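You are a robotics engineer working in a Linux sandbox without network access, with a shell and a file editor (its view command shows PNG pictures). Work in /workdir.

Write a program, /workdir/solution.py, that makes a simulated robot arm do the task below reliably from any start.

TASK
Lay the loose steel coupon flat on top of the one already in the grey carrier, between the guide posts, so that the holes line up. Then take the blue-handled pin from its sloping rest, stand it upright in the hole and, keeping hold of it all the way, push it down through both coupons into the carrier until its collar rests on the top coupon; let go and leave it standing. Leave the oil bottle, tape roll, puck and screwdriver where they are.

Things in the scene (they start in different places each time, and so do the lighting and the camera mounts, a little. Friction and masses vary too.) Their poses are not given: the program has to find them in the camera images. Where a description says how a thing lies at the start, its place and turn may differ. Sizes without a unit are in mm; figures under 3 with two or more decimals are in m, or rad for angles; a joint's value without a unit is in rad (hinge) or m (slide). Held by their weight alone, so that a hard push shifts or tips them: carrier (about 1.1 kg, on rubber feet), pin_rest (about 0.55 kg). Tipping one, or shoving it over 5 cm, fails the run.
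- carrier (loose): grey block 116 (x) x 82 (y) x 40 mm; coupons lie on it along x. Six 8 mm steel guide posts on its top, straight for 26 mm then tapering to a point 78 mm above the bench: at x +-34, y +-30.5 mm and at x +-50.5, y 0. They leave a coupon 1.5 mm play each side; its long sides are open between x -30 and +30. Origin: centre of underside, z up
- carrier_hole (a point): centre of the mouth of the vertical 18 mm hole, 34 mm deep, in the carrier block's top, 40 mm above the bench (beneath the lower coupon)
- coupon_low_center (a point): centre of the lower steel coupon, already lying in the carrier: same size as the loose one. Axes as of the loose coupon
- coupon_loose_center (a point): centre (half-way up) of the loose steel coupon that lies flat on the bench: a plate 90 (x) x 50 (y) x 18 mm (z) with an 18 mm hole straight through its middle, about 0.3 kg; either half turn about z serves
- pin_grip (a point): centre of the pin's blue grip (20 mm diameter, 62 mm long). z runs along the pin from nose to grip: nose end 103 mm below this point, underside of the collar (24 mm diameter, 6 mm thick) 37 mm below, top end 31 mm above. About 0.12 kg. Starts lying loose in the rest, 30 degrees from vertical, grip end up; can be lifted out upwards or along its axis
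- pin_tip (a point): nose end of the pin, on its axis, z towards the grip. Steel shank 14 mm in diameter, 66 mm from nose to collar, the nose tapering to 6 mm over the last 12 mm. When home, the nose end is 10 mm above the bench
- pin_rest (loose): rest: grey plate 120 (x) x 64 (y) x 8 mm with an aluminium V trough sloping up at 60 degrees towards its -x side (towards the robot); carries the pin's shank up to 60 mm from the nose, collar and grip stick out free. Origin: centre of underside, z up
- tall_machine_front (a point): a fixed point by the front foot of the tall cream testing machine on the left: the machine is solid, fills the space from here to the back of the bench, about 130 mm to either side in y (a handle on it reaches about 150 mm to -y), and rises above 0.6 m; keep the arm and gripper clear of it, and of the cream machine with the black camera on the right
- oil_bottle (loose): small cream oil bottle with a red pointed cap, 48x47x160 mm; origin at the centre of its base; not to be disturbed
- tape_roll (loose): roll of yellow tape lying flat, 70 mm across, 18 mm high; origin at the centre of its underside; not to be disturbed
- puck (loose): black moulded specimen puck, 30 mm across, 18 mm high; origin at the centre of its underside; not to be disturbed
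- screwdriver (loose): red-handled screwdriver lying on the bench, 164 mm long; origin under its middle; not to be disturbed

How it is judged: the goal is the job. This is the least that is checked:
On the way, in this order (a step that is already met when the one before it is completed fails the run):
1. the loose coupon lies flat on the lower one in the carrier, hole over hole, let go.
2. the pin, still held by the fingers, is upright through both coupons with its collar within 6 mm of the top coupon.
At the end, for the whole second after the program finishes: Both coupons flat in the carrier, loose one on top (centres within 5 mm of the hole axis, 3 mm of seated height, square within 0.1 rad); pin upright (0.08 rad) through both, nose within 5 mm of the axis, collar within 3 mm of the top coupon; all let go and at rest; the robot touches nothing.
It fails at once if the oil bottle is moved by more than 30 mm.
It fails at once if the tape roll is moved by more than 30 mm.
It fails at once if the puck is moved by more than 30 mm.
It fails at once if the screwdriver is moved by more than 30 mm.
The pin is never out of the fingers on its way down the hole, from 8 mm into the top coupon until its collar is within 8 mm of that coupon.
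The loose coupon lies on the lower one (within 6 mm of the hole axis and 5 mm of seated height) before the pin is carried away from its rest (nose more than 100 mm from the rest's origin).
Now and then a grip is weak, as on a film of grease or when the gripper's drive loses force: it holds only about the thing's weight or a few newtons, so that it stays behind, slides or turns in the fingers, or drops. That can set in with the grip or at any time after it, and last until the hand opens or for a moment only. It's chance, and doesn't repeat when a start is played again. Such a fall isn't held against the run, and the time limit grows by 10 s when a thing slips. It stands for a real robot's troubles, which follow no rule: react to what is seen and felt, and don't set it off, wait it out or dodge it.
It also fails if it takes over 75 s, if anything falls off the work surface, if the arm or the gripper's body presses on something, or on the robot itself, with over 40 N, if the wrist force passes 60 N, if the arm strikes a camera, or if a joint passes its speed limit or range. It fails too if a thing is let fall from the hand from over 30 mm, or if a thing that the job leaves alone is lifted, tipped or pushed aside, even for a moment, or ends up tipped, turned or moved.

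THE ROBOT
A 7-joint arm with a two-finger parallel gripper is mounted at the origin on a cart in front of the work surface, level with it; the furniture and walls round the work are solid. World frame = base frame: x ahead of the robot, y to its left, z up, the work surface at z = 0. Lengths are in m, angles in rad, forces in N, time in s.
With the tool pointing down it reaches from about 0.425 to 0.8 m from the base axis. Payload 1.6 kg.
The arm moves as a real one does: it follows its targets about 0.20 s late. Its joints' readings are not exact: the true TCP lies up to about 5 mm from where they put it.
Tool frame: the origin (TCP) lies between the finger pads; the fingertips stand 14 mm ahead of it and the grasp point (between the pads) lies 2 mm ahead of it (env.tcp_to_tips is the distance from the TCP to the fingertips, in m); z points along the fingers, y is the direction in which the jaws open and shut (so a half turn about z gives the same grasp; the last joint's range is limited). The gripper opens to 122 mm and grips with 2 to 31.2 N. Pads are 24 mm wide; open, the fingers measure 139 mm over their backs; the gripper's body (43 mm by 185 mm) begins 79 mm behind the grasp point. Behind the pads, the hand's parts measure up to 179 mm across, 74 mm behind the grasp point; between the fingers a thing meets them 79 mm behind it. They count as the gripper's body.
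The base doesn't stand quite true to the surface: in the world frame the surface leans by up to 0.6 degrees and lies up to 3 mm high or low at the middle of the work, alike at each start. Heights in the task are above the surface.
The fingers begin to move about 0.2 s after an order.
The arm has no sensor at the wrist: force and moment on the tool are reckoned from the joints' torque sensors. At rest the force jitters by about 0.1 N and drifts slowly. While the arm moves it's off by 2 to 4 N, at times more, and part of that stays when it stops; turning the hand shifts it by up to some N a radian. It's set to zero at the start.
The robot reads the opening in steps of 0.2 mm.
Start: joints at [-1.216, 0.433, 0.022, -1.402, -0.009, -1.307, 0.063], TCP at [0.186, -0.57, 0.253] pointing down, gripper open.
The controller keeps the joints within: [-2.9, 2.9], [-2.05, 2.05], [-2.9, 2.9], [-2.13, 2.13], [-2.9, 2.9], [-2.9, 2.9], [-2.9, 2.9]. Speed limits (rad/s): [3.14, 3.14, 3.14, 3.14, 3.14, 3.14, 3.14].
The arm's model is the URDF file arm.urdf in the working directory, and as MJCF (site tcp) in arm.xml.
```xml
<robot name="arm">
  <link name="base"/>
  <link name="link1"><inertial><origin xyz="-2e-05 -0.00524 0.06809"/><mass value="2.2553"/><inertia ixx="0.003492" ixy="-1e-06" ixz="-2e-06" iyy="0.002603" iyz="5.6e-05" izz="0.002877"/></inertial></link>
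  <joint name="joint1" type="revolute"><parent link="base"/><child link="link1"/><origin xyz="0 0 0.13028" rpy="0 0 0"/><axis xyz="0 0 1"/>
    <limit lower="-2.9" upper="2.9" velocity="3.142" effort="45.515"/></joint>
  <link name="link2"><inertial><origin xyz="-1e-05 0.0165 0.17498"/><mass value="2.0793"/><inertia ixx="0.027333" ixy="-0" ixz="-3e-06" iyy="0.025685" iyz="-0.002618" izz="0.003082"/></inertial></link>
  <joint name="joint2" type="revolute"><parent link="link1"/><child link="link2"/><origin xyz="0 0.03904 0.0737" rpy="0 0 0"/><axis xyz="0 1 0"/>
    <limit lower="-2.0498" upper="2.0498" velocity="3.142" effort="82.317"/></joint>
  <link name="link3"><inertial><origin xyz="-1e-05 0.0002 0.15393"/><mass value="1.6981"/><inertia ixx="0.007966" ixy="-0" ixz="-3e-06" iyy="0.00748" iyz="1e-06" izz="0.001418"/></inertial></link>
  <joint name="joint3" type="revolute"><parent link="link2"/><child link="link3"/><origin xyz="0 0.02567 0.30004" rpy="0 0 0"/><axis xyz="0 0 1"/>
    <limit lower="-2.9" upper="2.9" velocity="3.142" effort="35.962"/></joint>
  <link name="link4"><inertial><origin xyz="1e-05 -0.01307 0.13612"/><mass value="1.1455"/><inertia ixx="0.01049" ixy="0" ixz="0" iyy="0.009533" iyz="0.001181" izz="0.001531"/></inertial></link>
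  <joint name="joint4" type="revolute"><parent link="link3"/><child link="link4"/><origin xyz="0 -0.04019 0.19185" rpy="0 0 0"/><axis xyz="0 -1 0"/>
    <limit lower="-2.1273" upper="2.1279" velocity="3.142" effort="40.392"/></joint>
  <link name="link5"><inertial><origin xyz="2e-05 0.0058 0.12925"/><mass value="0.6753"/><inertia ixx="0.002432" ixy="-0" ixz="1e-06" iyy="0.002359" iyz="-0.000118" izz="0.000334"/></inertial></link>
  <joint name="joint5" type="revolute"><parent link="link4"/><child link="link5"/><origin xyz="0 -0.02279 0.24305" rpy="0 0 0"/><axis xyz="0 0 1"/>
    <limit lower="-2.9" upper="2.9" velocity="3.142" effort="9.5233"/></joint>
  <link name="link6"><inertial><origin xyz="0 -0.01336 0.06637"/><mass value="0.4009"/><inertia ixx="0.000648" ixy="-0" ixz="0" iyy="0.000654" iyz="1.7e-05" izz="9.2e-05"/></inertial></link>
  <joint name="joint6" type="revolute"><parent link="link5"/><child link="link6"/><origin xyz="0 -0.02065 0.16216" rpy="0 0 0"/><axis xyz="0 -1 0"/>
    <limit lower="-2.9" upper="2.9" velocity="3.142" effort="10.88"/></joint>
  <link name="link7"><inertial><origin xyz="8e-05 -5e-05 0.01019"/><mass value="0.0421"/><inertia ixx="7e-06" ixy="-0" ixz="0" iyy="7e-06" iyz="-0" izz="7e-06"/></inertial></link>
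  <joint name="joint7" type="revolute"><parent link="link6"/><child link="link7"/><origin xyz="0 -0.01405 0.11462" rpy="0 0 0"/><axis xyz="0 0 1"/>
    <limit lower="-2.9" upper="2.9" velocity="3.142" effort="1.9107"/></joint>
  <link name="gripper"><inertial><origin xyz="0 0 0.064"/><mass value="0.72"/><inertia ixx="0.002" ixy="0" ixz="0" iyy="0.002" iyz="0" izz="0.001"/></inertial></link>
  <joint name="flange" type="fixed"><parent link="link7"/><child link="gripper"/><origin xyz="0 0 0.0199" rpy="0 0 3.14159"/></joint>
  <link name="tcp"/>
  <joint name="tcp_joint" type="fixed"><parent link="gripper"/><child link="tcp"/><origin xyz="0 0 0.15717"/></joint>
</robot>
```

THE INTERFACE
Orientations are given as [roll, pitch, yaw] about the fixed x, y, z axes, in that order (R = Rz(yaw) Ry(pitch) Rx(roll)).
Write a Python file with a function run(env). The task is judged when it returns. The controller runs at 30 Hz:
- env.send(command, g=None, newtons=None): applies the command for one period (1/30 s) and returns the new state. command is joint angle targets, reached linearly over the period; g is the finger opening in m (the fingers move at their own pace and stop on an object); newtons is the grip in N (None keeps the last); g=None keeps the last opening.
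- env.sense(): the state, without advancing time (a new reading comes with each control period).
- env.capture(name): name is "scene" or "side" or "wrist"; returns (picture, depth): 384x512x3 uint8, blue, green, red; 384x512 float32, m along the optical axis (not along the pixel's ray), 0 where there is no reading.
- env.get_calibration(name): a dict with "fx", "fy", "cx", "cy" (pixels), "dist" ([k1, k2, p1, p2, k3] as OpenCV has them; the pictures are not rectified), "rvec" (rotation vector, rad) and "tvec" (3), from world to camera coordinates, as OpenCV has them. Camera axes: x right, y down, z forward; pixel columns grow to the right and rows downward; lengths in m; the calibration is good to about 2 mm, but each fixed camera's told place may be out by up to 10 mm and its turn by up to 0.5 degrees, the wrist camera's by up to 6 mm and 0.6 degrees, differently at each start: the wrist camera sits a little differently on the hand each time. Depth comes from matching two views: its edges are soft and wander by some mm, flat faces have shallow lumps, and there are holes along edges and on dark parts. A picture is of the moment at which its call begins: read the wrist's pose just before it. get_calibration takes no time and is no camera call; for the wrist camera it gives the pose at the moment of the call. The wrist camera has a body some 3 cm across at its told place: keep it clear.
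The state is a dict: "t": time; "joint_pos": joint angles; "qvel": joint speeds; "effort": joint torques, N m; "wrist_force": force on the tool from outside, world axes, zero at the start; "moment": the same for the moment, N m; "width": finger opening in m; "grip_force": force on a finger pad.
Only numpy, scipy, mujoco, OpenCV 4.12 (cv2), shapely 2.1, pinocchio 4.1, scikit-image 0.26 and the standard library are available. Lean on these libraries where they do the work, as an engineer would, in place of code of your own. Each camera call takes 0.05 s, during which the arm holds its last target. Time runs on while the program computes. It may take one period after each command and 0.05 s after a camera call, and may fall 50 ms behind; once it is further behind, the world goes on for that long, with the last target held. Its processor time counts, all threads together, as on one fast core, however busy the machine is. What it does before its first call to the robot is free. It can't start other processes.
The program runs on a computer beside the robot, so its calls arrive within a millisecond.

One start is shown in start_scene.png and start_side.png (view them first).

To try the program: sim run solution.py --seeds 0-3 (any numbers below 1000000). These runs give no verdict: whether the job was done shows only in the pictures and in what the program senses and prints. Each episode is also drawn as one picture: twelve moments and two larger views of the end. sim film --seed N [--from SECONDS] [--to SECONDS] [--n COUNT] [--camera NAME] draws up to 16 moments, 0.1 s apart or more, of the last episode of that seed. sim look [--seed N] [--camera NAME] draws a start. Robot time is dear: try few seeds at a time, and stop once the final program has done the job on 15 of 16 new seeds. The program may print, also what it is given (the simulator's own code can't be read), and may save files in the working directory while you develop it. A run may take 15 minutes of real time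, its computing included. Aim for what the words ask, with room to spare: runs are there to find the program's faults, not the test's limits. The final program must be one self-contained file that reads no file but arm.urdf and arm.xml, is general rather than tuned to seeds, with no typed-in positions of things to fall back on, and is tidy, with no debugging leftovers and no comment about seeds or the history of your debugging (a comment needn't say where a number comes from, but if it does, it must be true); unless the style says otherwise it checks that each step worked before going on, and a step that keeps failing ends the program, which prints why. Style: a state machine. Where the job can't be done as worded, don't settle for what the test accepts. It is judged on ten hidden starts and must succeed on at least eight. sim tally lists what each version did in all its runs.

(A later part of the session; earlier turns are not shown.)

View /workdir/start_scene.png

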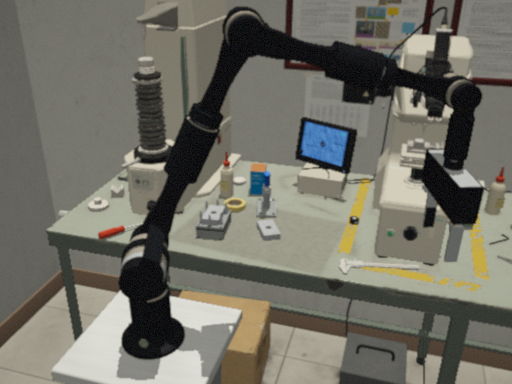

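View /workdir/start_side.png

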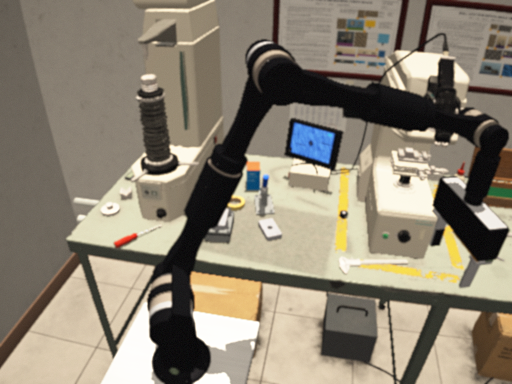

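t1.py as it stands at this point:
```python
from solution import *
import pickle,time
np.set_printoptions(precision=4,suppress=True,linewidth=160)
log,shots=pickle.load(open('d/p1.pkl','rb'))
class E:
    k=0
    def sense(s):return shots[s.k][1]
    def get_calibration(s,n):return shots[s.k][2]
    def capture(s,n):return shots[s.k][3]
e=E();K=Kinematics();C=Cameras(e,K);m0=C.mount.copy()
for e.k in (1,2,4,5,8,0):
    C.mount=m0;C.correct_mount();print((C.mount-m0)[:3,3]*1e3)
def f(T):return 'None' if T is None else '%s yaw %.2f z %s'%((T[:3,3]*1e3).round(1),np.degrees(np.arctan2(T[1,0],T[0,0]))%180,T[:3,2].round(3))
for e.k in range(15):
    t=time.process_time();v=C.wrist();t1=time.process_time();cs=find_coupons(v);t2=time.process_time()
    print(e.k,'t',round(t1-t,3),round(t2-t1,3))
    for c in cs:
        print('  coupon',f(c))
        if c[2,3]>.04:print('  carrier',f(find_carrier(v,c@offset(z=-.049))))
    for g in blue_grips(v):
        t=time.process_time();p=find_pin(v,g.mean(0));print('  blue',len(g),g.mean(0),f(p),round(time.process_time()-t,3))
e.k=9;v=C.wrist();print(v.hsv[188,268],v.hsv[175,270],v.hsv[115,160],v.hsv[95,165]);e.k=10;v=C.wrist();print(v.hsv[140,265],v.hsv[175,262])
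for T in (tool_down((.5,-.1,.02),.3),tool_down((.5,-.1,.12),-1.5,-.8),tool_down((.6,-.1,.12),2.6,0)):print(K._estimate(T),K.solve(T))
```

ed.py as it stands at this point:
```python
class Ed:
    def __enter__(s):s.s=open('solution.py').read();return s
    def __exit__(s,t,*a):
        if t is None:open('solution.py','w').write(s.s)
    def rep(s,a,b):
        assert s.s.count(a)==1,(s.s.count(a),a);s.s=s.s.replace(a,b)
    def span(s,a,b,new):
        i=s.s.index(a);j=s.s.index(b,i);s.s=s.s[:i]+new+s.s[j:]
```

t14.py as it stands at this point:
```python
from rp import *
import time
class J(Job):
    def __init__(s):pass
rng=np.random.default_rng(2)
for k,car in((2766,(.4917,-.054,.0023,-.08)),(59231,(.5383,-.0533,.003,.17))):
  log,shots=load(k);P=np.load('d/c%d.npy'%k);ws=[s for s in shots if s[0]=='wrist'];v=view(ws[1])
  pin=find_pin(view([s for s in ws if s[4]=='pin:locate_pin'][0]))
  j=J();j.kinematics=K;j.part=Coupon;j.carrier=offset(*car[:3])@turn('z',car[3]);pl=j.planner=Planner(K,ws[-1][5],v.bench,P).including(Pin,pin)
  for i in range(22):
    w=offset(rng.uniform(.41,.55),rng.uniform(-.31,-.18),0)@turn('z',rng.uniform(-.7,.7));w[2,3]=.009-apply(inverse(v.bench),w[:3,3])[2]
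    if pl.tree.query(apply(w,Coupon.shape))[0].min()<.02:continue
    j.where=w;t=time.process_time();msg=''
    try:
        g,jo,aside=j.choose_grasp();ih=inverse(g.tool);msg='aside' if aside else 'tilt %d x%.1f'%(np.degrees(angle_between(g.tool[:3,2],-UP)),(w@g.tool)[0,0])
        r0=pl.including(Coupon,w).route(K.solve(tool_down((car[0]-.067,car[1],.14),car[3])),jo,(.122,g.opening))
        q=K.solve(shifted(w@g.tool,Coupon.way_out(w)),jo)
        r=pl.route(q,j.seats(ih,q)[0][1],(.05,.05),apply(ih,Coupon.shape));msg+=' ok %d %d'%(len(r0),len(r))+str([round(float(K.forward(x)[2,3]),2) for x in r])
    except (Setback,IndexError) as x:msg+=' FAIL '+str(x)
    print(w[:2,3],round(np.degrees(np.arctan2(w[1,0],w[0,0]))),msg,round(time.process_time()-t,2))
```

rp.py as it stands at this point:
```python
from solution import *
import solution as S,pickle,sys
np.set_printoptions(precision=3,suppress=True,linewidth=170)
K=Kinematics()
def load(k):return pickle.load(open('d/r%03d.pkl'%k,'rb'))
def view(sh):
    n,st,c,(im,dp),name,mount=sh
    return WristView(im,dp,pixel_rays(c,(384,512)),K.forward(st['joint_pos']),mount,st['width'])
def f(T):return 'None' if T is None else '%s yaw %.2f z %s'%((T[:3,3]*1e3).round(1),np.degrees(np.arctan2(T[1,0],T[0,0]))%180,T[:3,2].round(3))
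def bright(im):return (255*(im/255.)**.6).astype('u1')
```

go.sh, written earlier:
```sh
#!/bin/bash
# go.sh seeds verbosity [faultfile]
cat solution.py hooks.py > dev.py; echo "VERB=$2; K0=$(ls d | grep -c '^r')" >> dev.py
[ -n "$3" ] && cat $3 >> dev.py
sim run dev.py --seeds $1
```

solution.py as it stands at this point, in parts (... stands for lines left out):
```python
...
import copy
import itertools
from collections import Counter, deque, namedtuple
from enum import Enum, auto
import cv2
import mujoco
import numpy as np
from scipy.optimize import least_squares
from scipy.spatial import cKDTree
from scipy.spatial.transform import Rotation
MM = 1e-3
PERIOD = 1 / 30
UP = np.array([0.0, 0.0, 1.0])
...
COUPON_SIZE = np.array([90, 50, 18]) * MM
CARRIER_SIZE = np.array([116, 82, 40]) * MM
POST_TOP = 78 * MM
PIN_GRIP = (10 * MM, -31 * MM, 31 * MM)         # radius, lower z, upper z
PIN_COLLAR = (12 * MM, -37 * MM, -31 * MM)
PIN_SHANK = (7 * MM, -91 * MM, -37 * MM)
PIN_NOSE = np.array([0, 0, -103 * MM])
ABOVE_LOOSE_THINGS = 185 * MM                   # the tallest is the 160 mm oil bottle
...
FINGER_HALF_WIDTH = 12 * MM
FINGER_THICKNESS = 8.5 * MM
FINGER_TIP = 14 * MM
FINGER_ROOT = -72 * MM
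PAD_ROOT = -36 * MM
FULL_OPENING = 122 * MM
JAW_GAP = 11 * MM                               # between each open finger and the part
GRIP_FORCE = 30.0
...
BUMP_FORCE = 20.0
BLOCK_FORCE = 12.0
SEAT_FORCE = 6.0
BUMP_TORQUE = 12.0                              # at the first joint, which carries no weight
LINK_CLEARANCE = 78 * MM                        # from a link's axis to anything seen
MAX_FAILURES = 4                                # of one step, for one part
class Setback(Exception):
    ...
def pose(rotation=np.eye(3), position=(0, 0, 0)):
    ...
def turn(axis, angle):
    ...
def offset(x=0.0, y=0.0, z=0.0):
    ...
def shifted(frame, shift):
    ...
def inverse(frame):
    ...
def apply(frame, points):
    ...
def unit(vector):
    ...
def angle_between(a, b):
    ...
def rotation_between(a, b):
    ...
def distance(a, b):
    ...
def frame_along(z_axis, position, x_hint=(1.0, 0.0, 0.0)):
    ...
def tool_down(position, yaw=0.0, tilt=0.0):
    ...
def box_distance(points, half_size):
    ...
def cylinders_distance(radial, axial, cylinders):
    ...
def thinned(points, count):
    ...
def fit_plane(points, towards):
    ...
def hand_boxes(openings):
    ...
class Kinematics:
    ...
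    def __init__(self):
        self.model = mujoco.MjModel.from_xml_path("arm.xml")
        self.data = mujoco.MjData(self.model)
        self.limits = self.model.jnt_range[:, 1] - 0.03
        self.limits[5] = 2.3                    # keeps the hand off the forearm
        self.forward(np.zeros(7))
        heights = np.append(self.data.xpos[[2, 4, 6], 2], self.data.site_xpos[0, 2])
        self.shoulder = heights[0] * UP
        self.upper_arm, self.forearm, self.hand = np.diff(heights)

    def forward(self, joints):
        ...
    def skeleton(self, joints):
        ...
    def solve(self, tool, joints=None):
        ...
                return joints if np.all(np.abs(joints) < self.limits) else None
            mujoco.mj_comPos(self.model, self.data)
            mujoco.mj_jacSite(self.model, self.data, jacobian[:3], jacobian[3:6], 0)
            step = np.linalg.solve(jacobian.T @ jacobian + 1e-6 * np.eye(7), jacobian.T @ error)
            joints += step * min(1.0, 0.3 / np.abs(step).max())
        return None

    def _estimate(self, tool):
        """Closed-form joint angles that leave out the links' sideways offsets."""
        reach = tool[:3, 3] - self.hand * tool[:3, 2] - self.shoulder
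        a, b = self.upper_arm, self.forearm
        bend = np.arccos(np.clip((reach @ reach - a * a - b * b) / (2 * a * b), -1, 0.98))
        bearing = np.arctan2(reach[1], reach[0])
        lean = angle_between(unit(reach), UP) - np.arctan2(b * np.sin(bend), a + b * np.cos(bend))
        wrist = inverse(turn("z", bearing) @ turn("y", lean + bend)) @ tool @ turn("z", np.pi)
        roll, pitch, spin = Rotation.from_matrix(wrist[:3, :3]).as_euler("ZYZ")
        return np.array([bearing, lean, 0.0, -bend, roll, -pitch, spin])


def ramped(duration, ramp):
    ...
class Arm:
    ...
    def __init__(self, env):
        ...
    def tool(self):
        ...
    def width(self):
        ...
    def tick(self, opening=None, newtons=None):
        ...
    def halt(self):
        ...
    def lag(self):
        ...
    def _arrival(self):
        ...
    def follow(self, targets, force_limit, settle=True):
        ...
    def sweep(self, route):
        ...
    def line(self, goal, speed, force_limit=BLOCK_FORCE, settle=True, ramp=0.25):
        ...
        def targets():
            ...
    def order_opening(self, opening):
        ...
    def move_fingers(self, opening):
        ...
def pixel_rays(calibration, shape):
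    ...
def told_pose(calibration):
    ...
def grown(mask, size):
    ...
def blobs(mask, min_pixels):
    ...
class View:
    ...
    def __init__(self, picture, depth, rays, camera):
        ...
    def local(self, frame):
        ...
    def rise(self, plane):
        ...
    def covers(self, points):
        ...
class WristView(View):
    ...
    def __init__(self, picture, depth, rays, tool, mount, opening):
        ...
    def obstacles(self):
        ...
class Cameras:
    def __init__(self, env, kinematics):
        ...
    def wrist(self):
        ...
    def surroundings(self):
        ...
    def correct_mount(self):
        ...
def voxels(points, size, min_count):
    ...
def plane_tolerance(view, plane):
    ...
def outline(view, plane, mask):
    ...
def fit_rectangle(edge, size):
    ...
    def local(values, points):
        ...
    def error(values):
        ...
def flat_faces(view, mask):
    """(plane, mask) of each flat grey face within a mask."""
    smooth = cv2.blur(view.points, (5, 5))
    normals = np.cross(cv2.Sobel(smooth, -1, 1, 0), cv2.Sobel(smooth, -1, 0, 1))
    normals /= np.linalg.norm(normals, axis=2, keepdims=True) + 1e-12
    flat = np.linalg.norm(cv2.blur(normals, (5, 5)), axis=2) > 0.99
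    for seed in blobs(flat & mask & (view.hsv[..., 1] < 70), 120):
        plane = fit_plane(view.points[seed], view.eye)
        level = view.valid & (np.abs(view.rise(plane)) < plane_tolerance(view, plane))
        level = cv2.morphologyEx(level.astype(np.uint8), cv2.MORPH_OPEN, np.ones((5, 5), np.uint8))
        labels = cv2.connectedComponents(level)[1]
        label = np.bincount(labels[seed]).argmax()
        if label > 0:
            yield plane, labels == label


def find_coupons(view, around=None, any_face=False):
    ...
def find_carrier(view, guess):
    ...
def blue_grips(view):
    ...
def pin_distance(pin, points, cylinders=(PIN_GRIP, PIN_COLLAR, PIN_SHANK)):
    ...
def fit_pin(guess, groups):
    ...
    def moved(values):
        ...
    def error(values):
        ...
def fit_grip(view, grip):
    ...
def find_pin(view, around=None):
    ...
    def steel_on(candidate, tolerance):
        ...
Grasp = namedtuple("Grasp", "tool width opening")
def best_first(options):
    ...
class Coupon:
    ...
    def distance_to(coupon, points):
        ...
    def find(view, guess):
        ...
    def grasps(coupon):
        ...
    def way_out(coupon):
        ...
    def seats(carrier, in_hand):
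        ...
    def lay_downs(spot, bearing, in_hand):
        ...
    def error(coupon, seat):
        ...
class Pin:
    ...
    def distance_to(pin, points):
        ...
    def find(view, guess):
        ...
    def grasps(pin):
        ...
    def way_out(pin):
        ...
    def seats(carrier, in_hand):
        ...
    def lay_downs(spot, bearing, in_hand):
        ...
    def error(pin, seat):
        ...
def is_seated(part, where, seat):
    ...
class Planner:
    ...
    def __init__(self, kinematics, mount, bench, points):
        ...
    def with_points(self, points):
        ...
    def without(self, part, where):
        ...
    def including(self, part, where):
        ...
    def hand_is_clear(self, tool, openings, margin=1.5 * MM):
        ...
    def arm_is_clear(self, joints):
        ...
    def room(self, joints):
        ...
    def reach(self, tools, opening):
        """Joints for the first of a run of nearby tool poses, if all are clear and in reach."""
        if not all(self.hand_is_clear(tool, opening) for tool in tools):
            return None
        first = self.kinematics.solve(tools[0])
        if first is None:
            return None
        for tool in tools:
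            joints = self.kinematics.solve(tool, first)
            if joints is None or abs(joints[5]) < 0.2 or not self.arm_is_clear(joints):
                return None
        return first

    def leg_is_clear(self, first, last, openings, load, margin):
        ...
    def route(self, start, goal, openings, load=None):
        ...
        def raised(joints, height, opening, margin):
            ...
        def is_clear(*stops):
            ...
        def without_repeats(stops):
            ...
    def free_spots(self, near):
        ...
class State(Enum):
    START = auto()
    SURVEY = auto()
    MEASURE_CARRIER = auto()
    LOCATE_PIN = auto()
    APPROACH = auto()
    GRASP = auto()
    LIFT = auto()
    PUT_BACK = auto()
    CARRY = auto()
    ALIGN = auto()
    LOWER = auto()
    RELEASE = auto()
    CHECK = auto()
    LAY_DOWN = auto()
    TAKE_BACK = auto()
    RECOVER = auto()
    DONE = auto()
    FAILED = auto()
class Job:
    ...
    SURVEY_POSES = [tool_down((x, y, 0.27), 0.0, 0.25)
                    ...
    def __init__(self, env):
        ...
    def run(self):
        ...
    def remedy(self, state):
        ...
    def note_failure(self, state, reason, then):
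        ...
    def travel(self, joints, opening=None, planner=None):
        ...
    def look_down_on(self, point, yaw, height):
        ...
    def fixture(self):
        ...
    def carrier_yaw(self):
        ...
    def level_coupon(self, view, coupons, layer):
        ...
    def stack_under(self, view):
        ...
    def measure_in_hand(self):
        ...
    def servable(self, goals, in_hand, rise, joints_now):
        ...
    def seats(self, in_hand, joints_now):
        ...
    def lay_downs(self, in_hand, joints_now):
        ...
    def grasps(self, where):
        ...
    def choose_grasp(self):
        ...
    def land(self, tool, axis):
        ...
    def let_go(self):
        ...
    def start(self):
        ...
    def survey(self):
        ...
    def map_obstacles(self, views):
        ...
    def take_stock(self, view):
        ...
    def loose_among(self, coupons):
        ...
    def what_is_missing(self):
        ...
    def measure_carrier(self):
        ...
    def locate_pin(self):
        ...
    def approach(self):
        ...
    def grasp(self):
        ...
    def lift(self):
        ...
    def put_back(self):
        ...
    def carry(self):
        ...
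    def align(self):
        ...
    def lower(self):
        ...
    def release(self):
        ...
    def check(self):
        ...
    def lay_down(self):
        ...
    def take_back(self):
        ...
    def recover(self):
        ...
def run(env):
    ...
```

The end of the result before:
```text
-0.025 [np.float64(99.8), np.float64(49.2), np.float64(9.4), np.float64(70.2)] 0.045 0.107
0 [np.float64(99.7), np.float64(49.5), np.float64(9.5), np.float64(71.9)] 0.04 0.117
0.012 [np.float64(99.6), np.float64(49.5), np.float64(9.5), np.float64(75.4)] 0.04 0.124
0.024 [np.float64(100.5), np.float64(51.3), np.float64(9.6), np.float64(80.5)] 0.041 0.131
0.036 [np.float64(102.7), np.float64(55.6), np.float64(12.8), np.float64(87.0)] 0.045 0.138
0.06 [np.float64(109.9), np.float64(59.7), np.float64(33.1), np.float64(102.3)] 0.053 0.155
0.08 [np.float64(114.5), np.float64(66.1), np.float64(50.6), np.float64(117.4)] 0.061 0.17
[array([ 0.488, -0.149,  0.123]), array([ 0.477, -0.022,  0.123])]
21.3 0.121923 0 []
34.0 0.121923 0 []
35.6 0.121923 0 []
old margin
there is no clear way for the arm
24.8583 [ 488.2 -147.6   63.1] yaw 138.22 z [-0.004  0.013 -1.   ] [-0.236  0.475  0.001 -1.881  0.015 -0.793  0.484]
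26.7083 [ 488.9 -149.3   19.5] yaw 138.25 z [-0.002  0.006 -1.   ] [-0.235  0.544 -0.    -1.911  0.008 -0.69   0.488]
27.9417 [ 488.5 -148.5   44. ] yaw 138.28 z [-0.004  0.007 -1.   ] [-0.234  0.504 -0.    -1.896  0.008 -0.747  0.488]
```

```bash
cd /workdir; awk 'length>100' solution.py; grep -n -i "seed\|debug\|TODO" solution.py; sed -i 's/for seed in blobs(flat/for patch in blobs(flat/; s/view.points\[seed\]/view.points[patch]/; s/labels\[seed\]/labels[patch]/' solution.py; grep -c -i seed solution.py; python t1.py | sed -n 7,11p; md5sum solution.py; sim run solution.py --seeds 100-103
```

```text
517:    for seed in blobs(flat & mask & (view.hsv[..., 1] < 70), 120):
518:        plane = fit_plane(view.points[seed], view.eye)
522:        label = np.bincount(labels[seed]).argmax()
0
0 t 0.007 0.067
  coupon [484.5  -4.7  52.2] yaw 162.73 z [ 0.007 -0.011  1.   ]
  carrier [484.2  -4.3   3.4] yaw 163.01 z [ 0.007 -0.01   1.   ]
  coupon [ 424.8 -210.9   10. ] yaw 10.49 z [ 0.006 -0.015  1.   ]
  blue 386 [ 0.6453 -0.114   0.1466] [ 658.7 -117.2  119. ] yaw 3.52 z [-0.494  0.141  0.858] 0.025
81fd0023fa19f950575e0747bbd68a26  solution.py
seed 100: ran (38.55 s, 0.42 s of it while the program computed)
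  peaks (forces smoothed over 0.04 s; joint_speed as a share of its limit): {'wrist_N': 6.18, 'joint_speed': 0.47}
  printed:
    20.7 s: the coupon is seated, 0.1 mm off centre, -0.1 mm in height, 0.008 rad out of true
    37.2 s: the pin is seated, 1.0 mm off centre, -0.0 mm in height, 0.009 rad out of true
    Done: the coupons are stacked and the pin is home.
seed 101: ran (47.38 s, 0.5 s of it while the program computed)
  peaks (forces smoothed over 0.04 s; joint_speed as a share of its limit): {'wrist_N': 6.89, 'joint_speed': 0.43}
  printed:
    19.7 s: the coupon is seated, 0.4 mm off centre, +0.0 mm in height, 0.007 rad out of true
    26.7 s, LIFT (pin): it slid 8 mm
    46.0 s: the pin is seated, 0.6 mm off centre, +0.0 mm in height, 0.001 rad out of true
    Done: the coupons are stacked and the pin is home.
seed 102: stopped at 75.00 s: out of time (75.0 s, 0.43 s of it while the program computed)
  peaks (forces smoothed over 0.04 s; joint_speed as a share of its limit): {'wrist_N': 6.1, 'joint_speed': 0.47}
  printed:
    17.6 s, LOWER (coupon): a straight move leaves the arm's reach
    38.6 s, LOWER (coupon): a straight move leaves the arm's reach
    60.0 s, LOWER (coupon): a straight move leaves the arm's reach
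seed 103: ran (50.43 s, 0.5 s of it while the program computed)
  peaks (forces smoothed over 0.04 s; joint_speed as a share of its limit): {'wrist_N': 6.41, 'joint_speed': 0.45}
  printed:
    20.2 s: the coupon is seated, 0.6 mm off centre, +0.3 mm in height, 0.007 rad out of true
    28.3 s, LIFT (pin): it slid 7 mm
    49.1 s: the pin is seated, 0.5 mm off centre, -0.0 mm in height, 0.008 rad out of true
    Done: the coupons are stacked and the pin is home.
seed 100 drawn, picture: /workdir/pics/film_26_100.png
seed 101 drawn, picture: /workdir/pics/film_26_101.png
seed 102 drawn, picture: /workdir/pics/film_26_102.png
seed 103 drawn, picture: /workdir/pics/film_26_103.png
4 run
```

```bash
cd /workdir; sim film --seed 101 --from 24.9 --to 27.9 --n 12 --camera wrist; cp $(ls -t pics/part_*|head -1) d/m.png; sim film --seed 103 --from 26.5 --to 29.5 --n 12 --camera wrist; cp $(ls -t pics/part_*|head -1) d/m2.png
```

View /workdir/d/m.png

View /workdir/d/m2.png

```text
picture: /workdir/pics/part_6_101.png
picture: /workdir/pics/part_7_103.png
```

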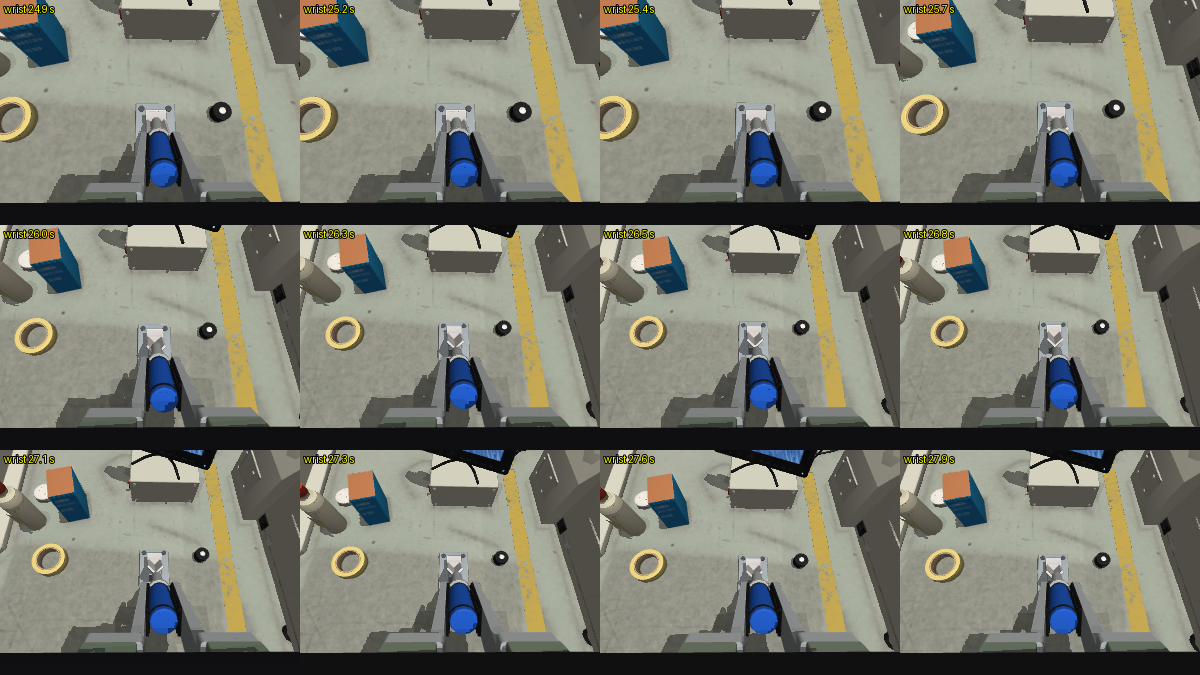

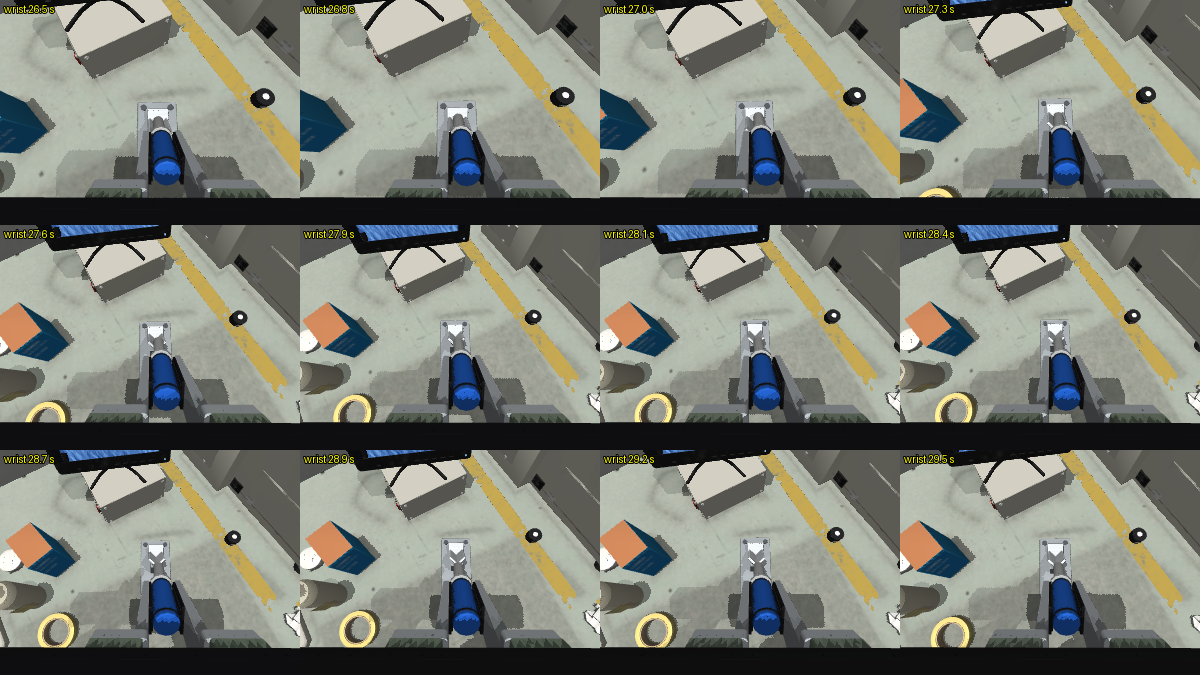

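```bash
cd /workdir; python - <<'E'
from ed import Ed
with Ed() as e:
    e.rep("self.model.jnt_range[:, 1] - 0.03\n","self.model.jnt_range[:, 1] - 0.015\n")
    e.rep('''            if joints is None or abs(joints[5]) < 0.2 or not self.arm_is_clear(joints):
                return None
''','''            if joints is None or not (self.kinematics.has_play(joints)
                                      and self.arm_is_clear(joints)):
                return None
''')
    e.rep("    def _estimate(self",'''    def has_play(self, joints):
        """Whether the tool can still be corrected by some mm: no limit or straight wrist near."""
        return np.all(np.abs(joints) < self.limits - 0.035) and abs(joints[5]) > 0.2

    def _estimate(self''')
E
python t14.py | grep -vc " ok "; ./go.sh 102-103 1
```

```text
0
seed 102: ran (38.56 s, 1.19 s of it while the program computed)
  peaks (forces smoothed over 0.04 s; joint_speed as a share of its limit): {'wrist_N': 6.62, 'joint_speed': 0.49}
  printed:
    REC 65777
      3.2 start            dF 4.5 mount [  64.23   -8.11 -142.43]
      7.2 survey           dF 4.2 car [419.9  13.7   2. ] x[ pin [ 0.65 -0.13  0.12]
      8.4 measure_carrier  dF 3.7 [421.2  14.5   3.2] x[-0.99  0.13  0.  ] z[0.004 0.001 1.   ]
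     10.0 approach         dF 4.1 [ 425.5 -237.    10.9] x[ 0.95  0.31 -0.01] z[0.008 0.    1.   ] G [10.   0.   8.5] x[1. 0. 0.] z[ 0. -0. -1.] aside=False
     11.9 grasp            dF 4.2 hand [-9.7 -0.1  8.5] x[1.   0.01 0.  ] z[ 0.001  0.    -1.   ] w49.8 g30
     13.0 lift             dF 6.4 hand [-9.6 -0.1  8.6] x[1.   0.01 0.  ] z[-0.     0.002 -1.   ] w49.8 g30
     15.8 carry            dF 3.9 
     16.7 align            dF 2.7 hand [-9.6 -0.1  8.5] x[ 1.    0.01 -0.  ] z[-0.001 -0.    -1.   ] w49.8 g30
          seated? coupon:lower [ 0.21 -0.08  0.09]
     18.7 lower            dF10.0 hand [-9.8 -0.2  8.5] x[ 1.    0.01 -0.  ] z[-0.001  0.001 -1.   ] w49.8 g30
     20.3 release          dF10.5 
          seated? coupon:check [ 0.49 -0.14  0.3 ]
    20.3 s: the coupon is seated, 0.5 mm off centre, -0.1 mm in height, 0.005 rad out of true
     20.4 check            dF 0.0 
     22.4 locate_pin       dF 3.3 
     24.3 approach         dF 2.5 [ 645.5 -129.8  120.2] x[ 0.87 -0.1   0.47] z[-0.484 -0.148  0.862] G [ 0.  0. -8.] x[0.94 0.35 0.  ] z[ 0. -0. -1.] aside=False
     26.6 grasp            dF 3.3 hand [-0.3  0.1 -8.1] x[ 0.94  0.35 -0.  ] z[-0.001 -0.003 -1.   ] w19.3 g30
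     28.4 lift             dF 6.8 hand [-0.1  0.2 -8.1] x[ 0.94  0.35 -0.01] z[-0.004 -0.005 -1.   ] w19.3 g30
     31.0 carry            dF 4.4 
     32.2 align            dF 3.0 hand [-0.   0.3 -8.1] x[ 0.94  0.35 -0.01] z[-0.006 -0.005 -1.   ] w19.3 g30
          seated? pin:lower [1.57 0.13 0.89]
     35.4 lower            dF 8.3 hand [-0.1  0.1 -8.2] x[0.94 0.35 0.01] z[ 0.003  0.01  -1.   ] w19.3 g30
     37.1 release          dF 9.1 
          seated? pin:check [ 0.46 -0.09  0.6 ]
    37.1 s: the pin is seated, 0.5 mm off centre, -0.1 mm in height, 0.010 rad out of true
     37.2 check            dF 0.0 
    Done: the coupons are stacked and the pin is home.
seed 103: ran (38.57 s, 1.2 s of it while the program computed)
  peaks (forces smoothed over 0.04 s; joint_speed as a share of its limit): {'wrist_N': 6.17, 'joint_speed': 0.45}
  printed:
    REC 30015
      3.2 start            dF 4.4 mount [  68.88  -11.48 -137.45]
      7.1 survey           dF 4.2 car [528.3  14.3   1.6] x[ pin [ 0.63 -0.18  0.12]
      8.4 measure_carrier  dF 3.3 [529.3  15.    2.7] x[-0.98 -0.21  0.01] z[ 0.007 -0.001  1.   ]
     10.4 approach         dF 3.7 [ 510.5 -239.5    9.8] x[ 0.99  0.15 -0.01] z[ 0.007 -0.004  1.   ] G [0.  0.  8.5] x[1. 0. 0.] z[ 0. -0. -1.] aside=False
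     12.4 grasp            dF 2.5 hand [0.6 0.  8.6] x[1. 0. 0.] z[ 0.001 -0.001 -1.   ] w49.8 g30
     13.5 lift             dF 7.2 hand [0.6 0.1 8.6] x[1.   0.01 0.  ] z[ 0.001 -0.001 -1.   ] w49.8 g30
     16.2 carry            dF 3.6 
     17.1 align            dF 2.8 hand [ 0.5 -0.1  8.6] x[1. 0. 0.] z[ 0.001 -0.001 -1.   ] w49.8 g30
          seated? coupon:lower [0.63 0.31 0.28]
     19.0 lower            dF 8.9 hand [0.2 0.1 8.5] x[1.   0.01 0.  ] z[ 0.004 -0.001 -1.   ] w49.8 g30
     20.6 release          dF 8.4 
          seated? coupon:check [0.67 0.3  0.05]
    20.6 s: the coupon is seated, 0.7 mm off centre, +0.3 mm in height, 0.001 rad out of true
     20.7 check            dF 0.0 
     22.6 locate_pin       dF 4.2 
     24.3 approach         dF 3.5 [ 635.4 -182.9  120. ] x[0.91 0.15 0.4 ] z[-0.422  0.272  0.865] G [ 0.  0. -8.] x[ 0.79 -0.62  0.  ] z[-0. -0. -1.] aside=False
     26.6 grasp            dF 3.6 hand [ 0.1 -0.3 -8. ] x[ 0.79 -0.62 -0.01] z[-0.007  0.004 -1.   ] w19.3 g30
     28.4 lift             dF 6.0 hand [ 0.2 -0.1 -8. ] x[ 0.79 -0.62 -0.  ] z[-0.01  -0.005 -1.   ] w19.3 g30
     30.9 carry            dF 3.5 
     32.0 align            dF 2.6 hand [ 0.3 -0.2 -8. ] x[ 0.79 -0.62 -0.01] z[-0.011 -0.003 -1.   ] w19.3 g30
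          seated? pin:lower [0.69 0.08 0.39]
     35.4 lower            dF 7.3 hand [ 0.2 -0.  -8.1] x[ 0.79 -0.62 -0.  ] z[-0.004 -0.003 -1.   ] w19.3 g30
     37.1 release          dF10.4 
          seated? pin:check [0.93 0.01 0.62]
    37.1 s: the pin is seated, 0.9 mm off centre, +0.0 mm in height, 0.011 rad out of true
     37.2 check            dF 0.0 
    Done: the coupons are stacked and the pin is home.
seed 102 drawn, picture: /workdir/pics/film_28_102.png
seed 103 drawn, picture: /workdir/pics/film_28_103.png
2 run
```

```bash
cd /workdir; md5sum solution.py; sim run solution.py --seeds 200-203 | grep -v "drawn\|printed:"
```

```bash
cd /workdir; sim run solution.py --seeds 204-207 | grep -v "drawn\|printed:"
```

```text
44fd37f9f6ef7ded3cab7e1b5b72b6e1  solution.py
seed 200: ran (38.0 s, 0.43 s of it while the program computed)
  peaks (forces smoothed over 0.04 s; joint_speed as a share of its limit): {'wrist_N': 8.43, 'joint_speed': 0.44}
    19.6 s: the coupon is seated, 0.8 mm off centre, +0.1 mm in height, 0.001 rad out of true
    36.6 s: the pin is seated, 0.6 mm off centre, +0.4 mm in height, 0.008 rad out of true
    Done: the coupons are stacked and the pin is home.
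seed 201: ran (37.31 s, 0.47 s of it while the program computed)
  peaks (forces smoothed over 0.04 s; joint_speed as a share of its limit): {'wrist_N': 6.07, 'joint_speed': 0.45}
    20.0 s: the coupon is seated, 0.8 mm off centre, -0.0 mm in height, 0.002 rad out of true
    36.0 s: the pin is seated, 1.4 mm off centre, +0.0 mm in height, 0.006 rad out of true
    Done: the coupons are stacked and the pin is home.
seed 202: ran (47.86 s, 0.51 s of it while the program computed)
  peaks (forces smoothed over 0.04 s; joint_speed as a share of its limit): {'wrist_N': 6.38, 'joint_speed': 0.46}
    19.5 s: the coupon is seated, 1.2 mm off centre, +0.2 mm in height, 0.011 rad out of true
    26.2 s, LIFT (pin): it slipped out of the fingers
    46.5 s: the pin is seated, 0.7 mm off centre, -0.0 mm in height, 0.001 rad out of true
    Done: the coupons are stacked and the pin is home.
seed 203: ran (37.86 s, 0.46 s of it while the program computed)
  peaks (forces smoothed over 0.04 s; joint_speed as a share of its limit): {'wrist_N': 6.55, 'joint_speed': 0.45}
    21.0 s: the coupon is seated, 0.4 mm off centre, -0.2 mm in height, 0.006 rad out of true
    36.5 s: the pin is seated, 0.6 mm off centre, -0.0 mm in height, 0.007 rad out of true
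    Done: the coupons are stacked and the pin is home.
4 run
```

```text
seed 204: ran (38.2 s, 0.38 s of it while the program computed)
  peaks (forces smoothed over 0.04 s; joint_speed as a share of its limit): {'wrist_N': 5.99, 'joint_speed': 0.45}
    20.2 s: the coupon is seated, 0.6 mm off centre, +0.5 mm in height, 0.003 rad out of true
    36.9 s: the pin is seated, 0.2 mm off centre, +0.1 mm in height, 0.003 rad out of true
    Done: the coupons are stacked and the pin is home.
seed 205: ran (38.33 s, 0.49 s of it while the program computed)
  peaks (forces smoothed over 0.04 s; joint_speed as a share of its limit): {'wrist_N': 5.03, 'joint_speed': 0.46}
    19.9 s: the coupon is seated, 0.5 mm off centre, -0.1 mm in height, 0.002 rad out of true
    37.0 s: the pin is seated, 1.5 mm off centre, -0.2 mm in height, 0.006 rad out of true
    Done: the coupons are stacked and the pin is home.
seed 206: ran (38.36 s, 0.54 s of it while the program computed)
  peaks (forces smoothed over 0.04 s; joint_speed as a share of its limit): {'wrist_N': 7.39, 'joint_speed': 0.46}
    21.4 s: the coupon is seated, 0.6 mm off centre, -0.0 mm in height, 0.004 rad out of true
    37.0 s: the pin is seated, 0.5 mm off centre, +0.2 mm in height, 0.005 rad out of true
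    Done: the coupons are stacked and the pin is home.
seed 207: ran (37.49 s, 0.56 s of it while the program computed)
  peaks (forces smoothed over 0.04 s; joint_speed as a share of its limit): {'wrist_N': 5.33, 'joint_speed': 0.46}
    19.9 s: the coupon is seated, 0.2 mm off centre, -0.0 mm in height, 0.004 rad out of true
    36.1 s: the pin is seated, 1.6 mm off centre, -0.1 mm in height, 0.004 rad out of true
    Done: the coupons are stacked and the pin is home.
4 run
```

```bash
cd /workdir; sim run solution.py --seeds 208-211 | grep -v "drawn\|printed:"; sim run solution.py --seeds 212-215 | grep -v "drawn\|printed:"
python - <<'E'
import cv2,numpy as np,glob
T=[]
for s in range(200,216):
    a=cv2.imread(glob.glob(f'pics/film_*_{s}.png')[0])
    first=cv2.resize(a[70:170,95:245],(240,160),interpolation=cv2.INTER_CUBIC);last=cv2.resize(a[520:620,995:1145],(240,160),interpolation=cv2.INTER_CUBIC)
    w=cv2.resize(a[675:,:600],(240,180));sd=cv2.resize(a[835:985,790:990],(240,180),interpolation=cv2.INTER_CUBIC)
    t=np.vstack([np.hstack([first,last]),np.hstack([w,sd])]);t=(255*(t/255.)**.75).astype('u1');cv2.putText(t,str(s),(3,18),0,.6,(0,255,255),2);T.append(t)
cv2.imwrite('d/m.png',np.vstack([np.hstack(T[i:i+4]) for i in range(0,16,4)]))
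E
```

View /workdir/d/m.png

```text
seed 208: ran (37.63 s, 0.42 s of it while the program computed)
  peaks (forces smoothed over 0.04 s; joint_speed as a share of its limit): {'wrist_N': 7.04, 'joint_speed': 0.47}
    20.4 s: the coupon is seated, 0.6 mm off centre, -0.0 mm in height, 0.006 rad out of true
    36.3 s: the pin is seated, 0.6 mm off centre, +0.1 mm in height, 0.007 rad out of true
    Done: the coupons are stacked and the pin is home.
seed 209: ran (30.6 s, 0.27 s of it while the program computed)
  peaks (forces smoothed over 0.04 s; joint_speed as a share of its limit): {'wrist_N': 3.71, 'joint_speed': 0.43}
    20.7 s: the coupon is seated, 0.3 mm off centre, -0.4 mm in height, 0.004 rad out of true
    20.7 s, LOCATE_PIN (pin): the camera cannot be brought over the spot
    23.6 s, LOCATE_PIN (pin): the camera cannot be brought over the spot
    26.6 s, LOCATE_PIN (pin): the camera cannot be brought over the spot
    29.2 s, LOCATE_PIN (pin): the camera cannot be brought over the spot
    Giving up at step LOCATE_PIN: the camera cannot be brought over the spot
seed 210: ran (39.16 s, 0.57 s of it while the program computed)
  peaks (forces smoothed over 0.04 s; joint_speed as a share of its limit): {'wrist_N': 6.34, 'joint_speed': 0.47}
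    20.6 s: the coupon is seated, 0.7 mm off centre, -0.3 mm in height, 0.004 rad out of true
    37.8 s: the pin is seated, 0.8 mm off centre, +0.1 mm in height, 0.009 rad out of true
    Done: the coupons are stacked and the pin is home.
seed 211: ran (37.88 s, 0.51 s of it while the program computed)
  peaks (forces smoothed over 0.04 s; joint_speed as a share of its limit): {'wrist_N': 6.28, 'joint_speed': 0.45}
    20.2 s: the coupon is seated, 0.3 mm off centre, +0.1 mm in height, 0.002 rad out of true
    36.5 s: the pin is seated, 1.3 mm off centre, +0.1 mm in height, 0.004 rad out of true
    Done: the coupons are stacked and the pin is home.
4 run
seed 212: ran (37.4 s, 0.47 s of it while the program computed)
  peaks (forces smoothed over 0.04 s; joint_speed as a share of its limit): {'wrist_N': 6.63, 'joint_speed': 0.45}
    20.1 s: the coupon is seated, 0.9 mm off centre, +0.4 mm in height, 0.001 rad out of true
    36.0 s: the pin is seated, 0.6 mm off centre, +0.0 mm in height, 0.006 rad out of true
    Done: the coupons are stacked and the pin is home.
seed 213: ran (39.01 s, 0.38 s of it while the program computed)
  peaks (forces smoothed over 0.04 s; joint_speed as a share of its limit): {'wrist_N': 5.63, 'joint_speed': 0.46}
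    20.7 s: the coupon is seated, 0.3 mm off centre, -0.3 mm in height, 0.005 rad out of true
    37.7 s: the pin is seated, 1.7 mm off centre, -0.1 mm in height, 0.009 rad out of true
    Done: the coupons are stacked and the pin is home.
seed 214: ran (37.17 s, 0.43 s of it while the program computed)
  peaks (forces smoothed over 0.04 s; joint_speed as a share of its limit): {'wrist_N': 5.72, 'joint_speed': 0.44}
    20.0 s: the coupon is seated, 1.2 mm off centre, +0.5 mm in height, 0.002 rad out of true
    35.8 s: the pin is seated, 1.8 mm off centre, -0.0 mm in height, 0.014 rad out of true
    Done: the coupons are stacked and the pin is home.
seed 215: ran (37.05 s, 0.38 s of it while the program computed)
  peaks (forces smoothed over 0.04 s; joint_speed as a share of its limit): {'wrist_N': 6.91, 'joint_speed': 0.43}
    20.0 s: the coupon is seated, 0.6 mm off centre, +0.8 mm in height, 0.001 rad out of true
    35.7 s: the pin is seated, 1.0 mm off centre, +0.1 mm in height, 0.008 rad out of true
    Done: the coupons are stacked and the pin is home.
4 run
```

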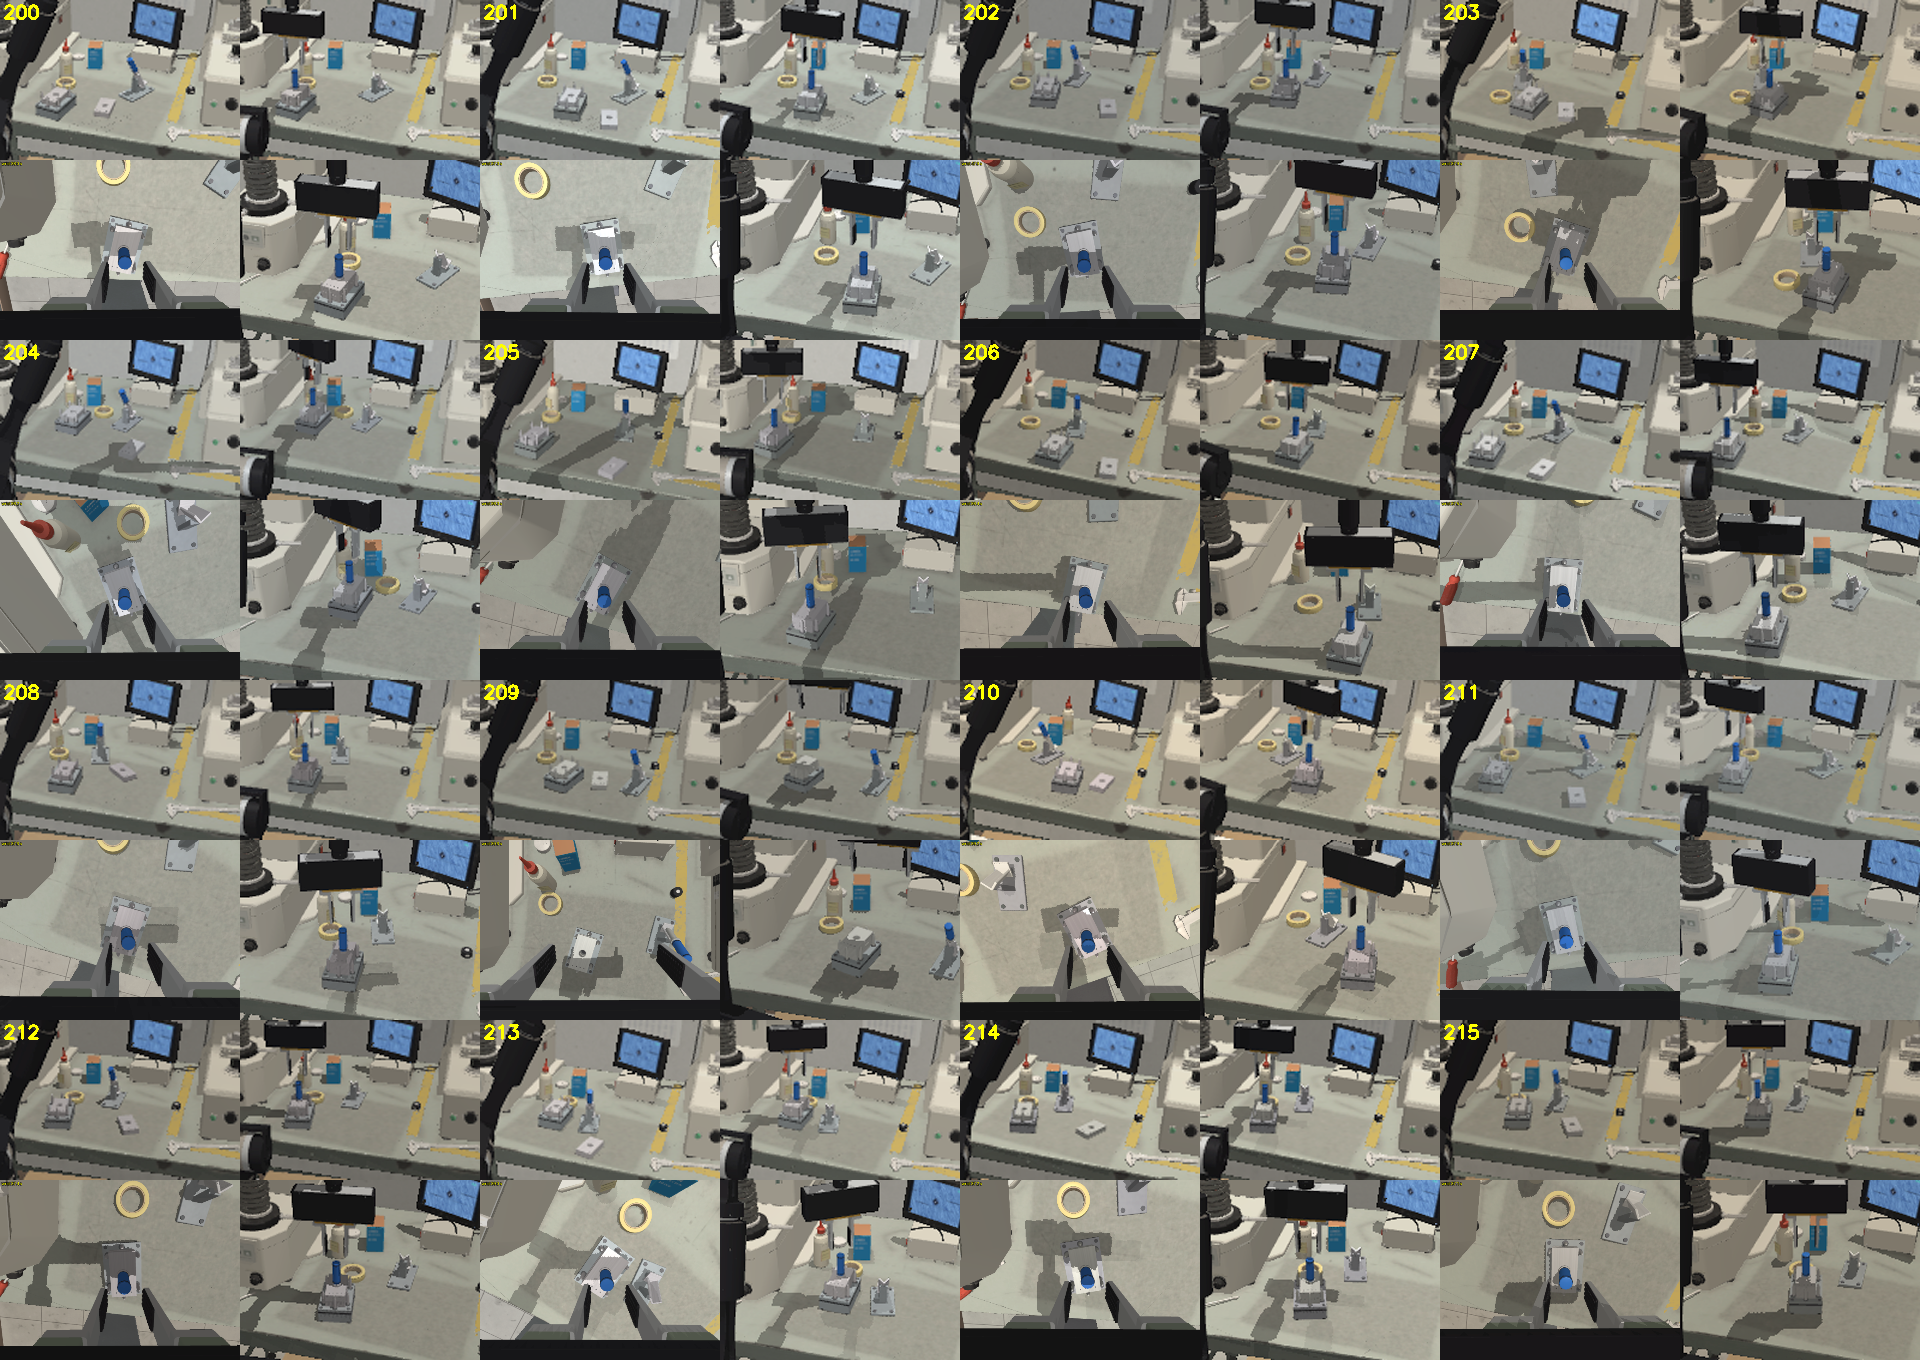

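```bash
cd /workdir; cat > t17.py <<'E'
from rp import *
class J(Job):
    def __init__(s):pass
log,shots=load(30015);ws=[s for s in shots if s[0]=='wrist'];P=np.load('d/c30015.npy')
for name,Q in(('all',P),('no overhang',P[~((P[:,2]>.35)&(P[:,1]<-.25)&(P[:,1]>-.42))])):
    j=J();j.planner=Planner(K,ws[-1][5],view(ws[1]).bench,Q);j.travel=lambda *a:0
    j.cameras=type('C',(),{'mount':ws[-1][5],'wrist':lambda s:1})()
    print(name)
    for x in(.48,.52,.56,.6,.64,.68):
        r=''
        for y in np.arange(-.2,-.35,-.02):
            b=np.arctan2(y,x)
            try:j.look_down_on(np.array([x,y,.12])+.05*turn('z',b)[:3,0],b,.1);r+=' .'
            except Setback:r+=' X'
        print(x,r)
E
python t17.py; mkdir -p dev && mv t*.py f[AB].py probe*.py base.py m.py util.py rp.py ed.py hooks.py dev.py go.sh d dev/; rm -rf __pycache__; md5sum solution.py; ls; sim tally | tail -22
```

```text
all
0.48  . . . . X X X X
0.52  . . . X X X X X
0.56  . . . X X X X X
0.6  . . . . . . X X
0.64  . . . . . . . X
0.68  . . . . . . . .
no overhang
0.48  . . . . . . . .
0.52  . . . . . . . .
0.56  . . . . . . . .
0.6  . . . . . . . .
0.64  . . . . . . . .
0.68  . . . . . . . .
44fd37f9f6ef7ded3cab7e1b5b72b6e1  solution.py
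arm.urdf
arm.xml
dev
pics
solution.py
start_scene.png
start_side.png
versions 1-7: 11 runs
version 8, dev.py: 1 runs, on seeds 6; peak wrist force 6 N, highest fall 73 mm, largest shift of a thing to be left alone 1 mm
version 9, dev.py: 1 runs, on seeds 6; peak wrist force 10 N, highest fall 82 mm, largest shift of a thing to be left alone 0 mm
version 10, dev.py: 1 runs, on seeds 6; peak wrist force 5 N, highest fall 80 mm, largest shift of a thing to be left alone 1 mm
version 11, dev.py: 1 runs, on seeds 7; peak wrist force 17 N, highest fall 26 mm, largest shift of a thing to be left alone 0 mm
version 12, dev.py: 1 runs, on seeds 6; peak wrist force 8 N, highest fall 84 mm, largest shift of a thing to be left alone 0 mm
version 13, dev.py: 1 runs, on seeds 8; peak wrist force 15 N, highest fall 32 mm, largest shift of a thing to be left alone 0 mm
version 14, dev.py: 2 runs, on seeds 9-10; peak wrist force 12 N, highest fall 1046 mm, largest shift of a thing to be left alone 2 mm
version 15, dev.py: 1 runs, on seeds 9; peak wrist force 6 N, highest fall 73 mm, largest shift of a thing to be left alone 2 mm
version 16, dev.py: 2 runs, on seeds 11-12; peak wrist force 8 N, highest fall 44 mm, largest shift of a thing to be left alone 1 mm
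version 17, solution.py: 4 runs, on seeds 100-103; peak wrist force 7 N, highest fall 0 mm, largest shift of a thing to be left alone 3 mm
version 18, dev.py: 2 runs, on seeds 102-103; peak wrist force 7 N, highest fall 0 mm, largest shift of a thing to be left alone 3 mm
version 19, solution.py as it stands: 16 runs, on seeds 200-215; peak wrist force 8 N, highest fall 0 mm, largest shift of a thing to be left alone 3 mm
```

```bash
cd /workdir; sed -i "s#'d/r%03d#'dev/d/r%03d#" dev/rp.py; cat > dev/t18.py <<'E'
import sys;sys.path.insert(0,'.')
from rp import *
for k in(65777,30015):
    log,shots=load(k);ws=[s for s in shots if s[0]=='wrist'];vs=[view(s) for s in ws[:4]]
    def pts(v,name):
        h,s,va=cv2.split(v.hsv);P=v.points;ok=v.things&v.crisp
        if name=='tape':return P[ok&(h>18)&(h<35)&(s>90)&(P[...,2]<.026)&(P[...,2]>.015)&(P[...,1]>-.3)&(P[...,0]<.75)]
        if name=='bottle':return P[v.things&((h<8)|(h>172))&(s>130)&(P[...,2]>.09)&(P[...,2]<.17)&(P[...,0]>.5)]
        if name=='puck':return P[v.things&(va<45)&(P[...,2]<.025)&(P[...,1]<-.25)&(P[...,1]>-.42)&(P[...,0]>.5)&(P[...,0]<.76)]
    for name in('tape','bottle','puck','screwdriver'):
        if name=='screwdriver':
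            n,st,c,(im,dp),_,_=shots[0];v=View(im,dp,pixel_rays(c,(384,512)),told_pose(c));h,s,va=cv2.split(cv2.cvtColor(im,cv2.COLOR_BGR2HSV))
            Q=v.points[v.valid&((h<8)|(h>172))&(s>150)&(abs(v.points[...,2])<.04)&(v.points[...,0]<.5)&(v.points[...,1]>.1)]
        else:Q=np.vstack([pts(v,name) for v in vs])
        if not len(Q):print(k,name,'unseen');continue
        Q=thinned(Q,200);g=1
        for q,s,n in log[::2]:
            L=apply(inverse(K.forward(s['joint_pos'])),Q)
            g=min(g,*[box_distance(L-a,b).min() for a,b in hand_boxes(s['width'])+[(ws[-1][5][:3,3],np.full(3,.018))]])
        print(k,name,Q.mean(0),'closest hand approach mm',round(g*1e3))
E
python dev/t18.py; rm -rf __pycache__; md5sum solution.py
```

```text
65777 tape [0.661 0.02  0.019] closest hand approach mm 119
65777 bottle [0.749 0.052 0.122] closest hand approach mm 157
65777 puck [ 0.668 -0.382  0.015] closest hand approach mm 199
65777 screwdriver [0.388 0.296 0.017] closest hand approach mm 196
30015 tape [0.646 0.033 0.018] closest hand approach mm 88
30015 bottle [0.733 0.047 0.131] closest hand approach mm 125
30015 puck [ 0.615 -0.374  0.015] closest hand approach mm 102
30015 screwdriver [0.363 0.312 0.011] closest hand approach mm 254
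44fd37f9f6ef7ded3cab7e1b5b72b6e1  solution.py
```

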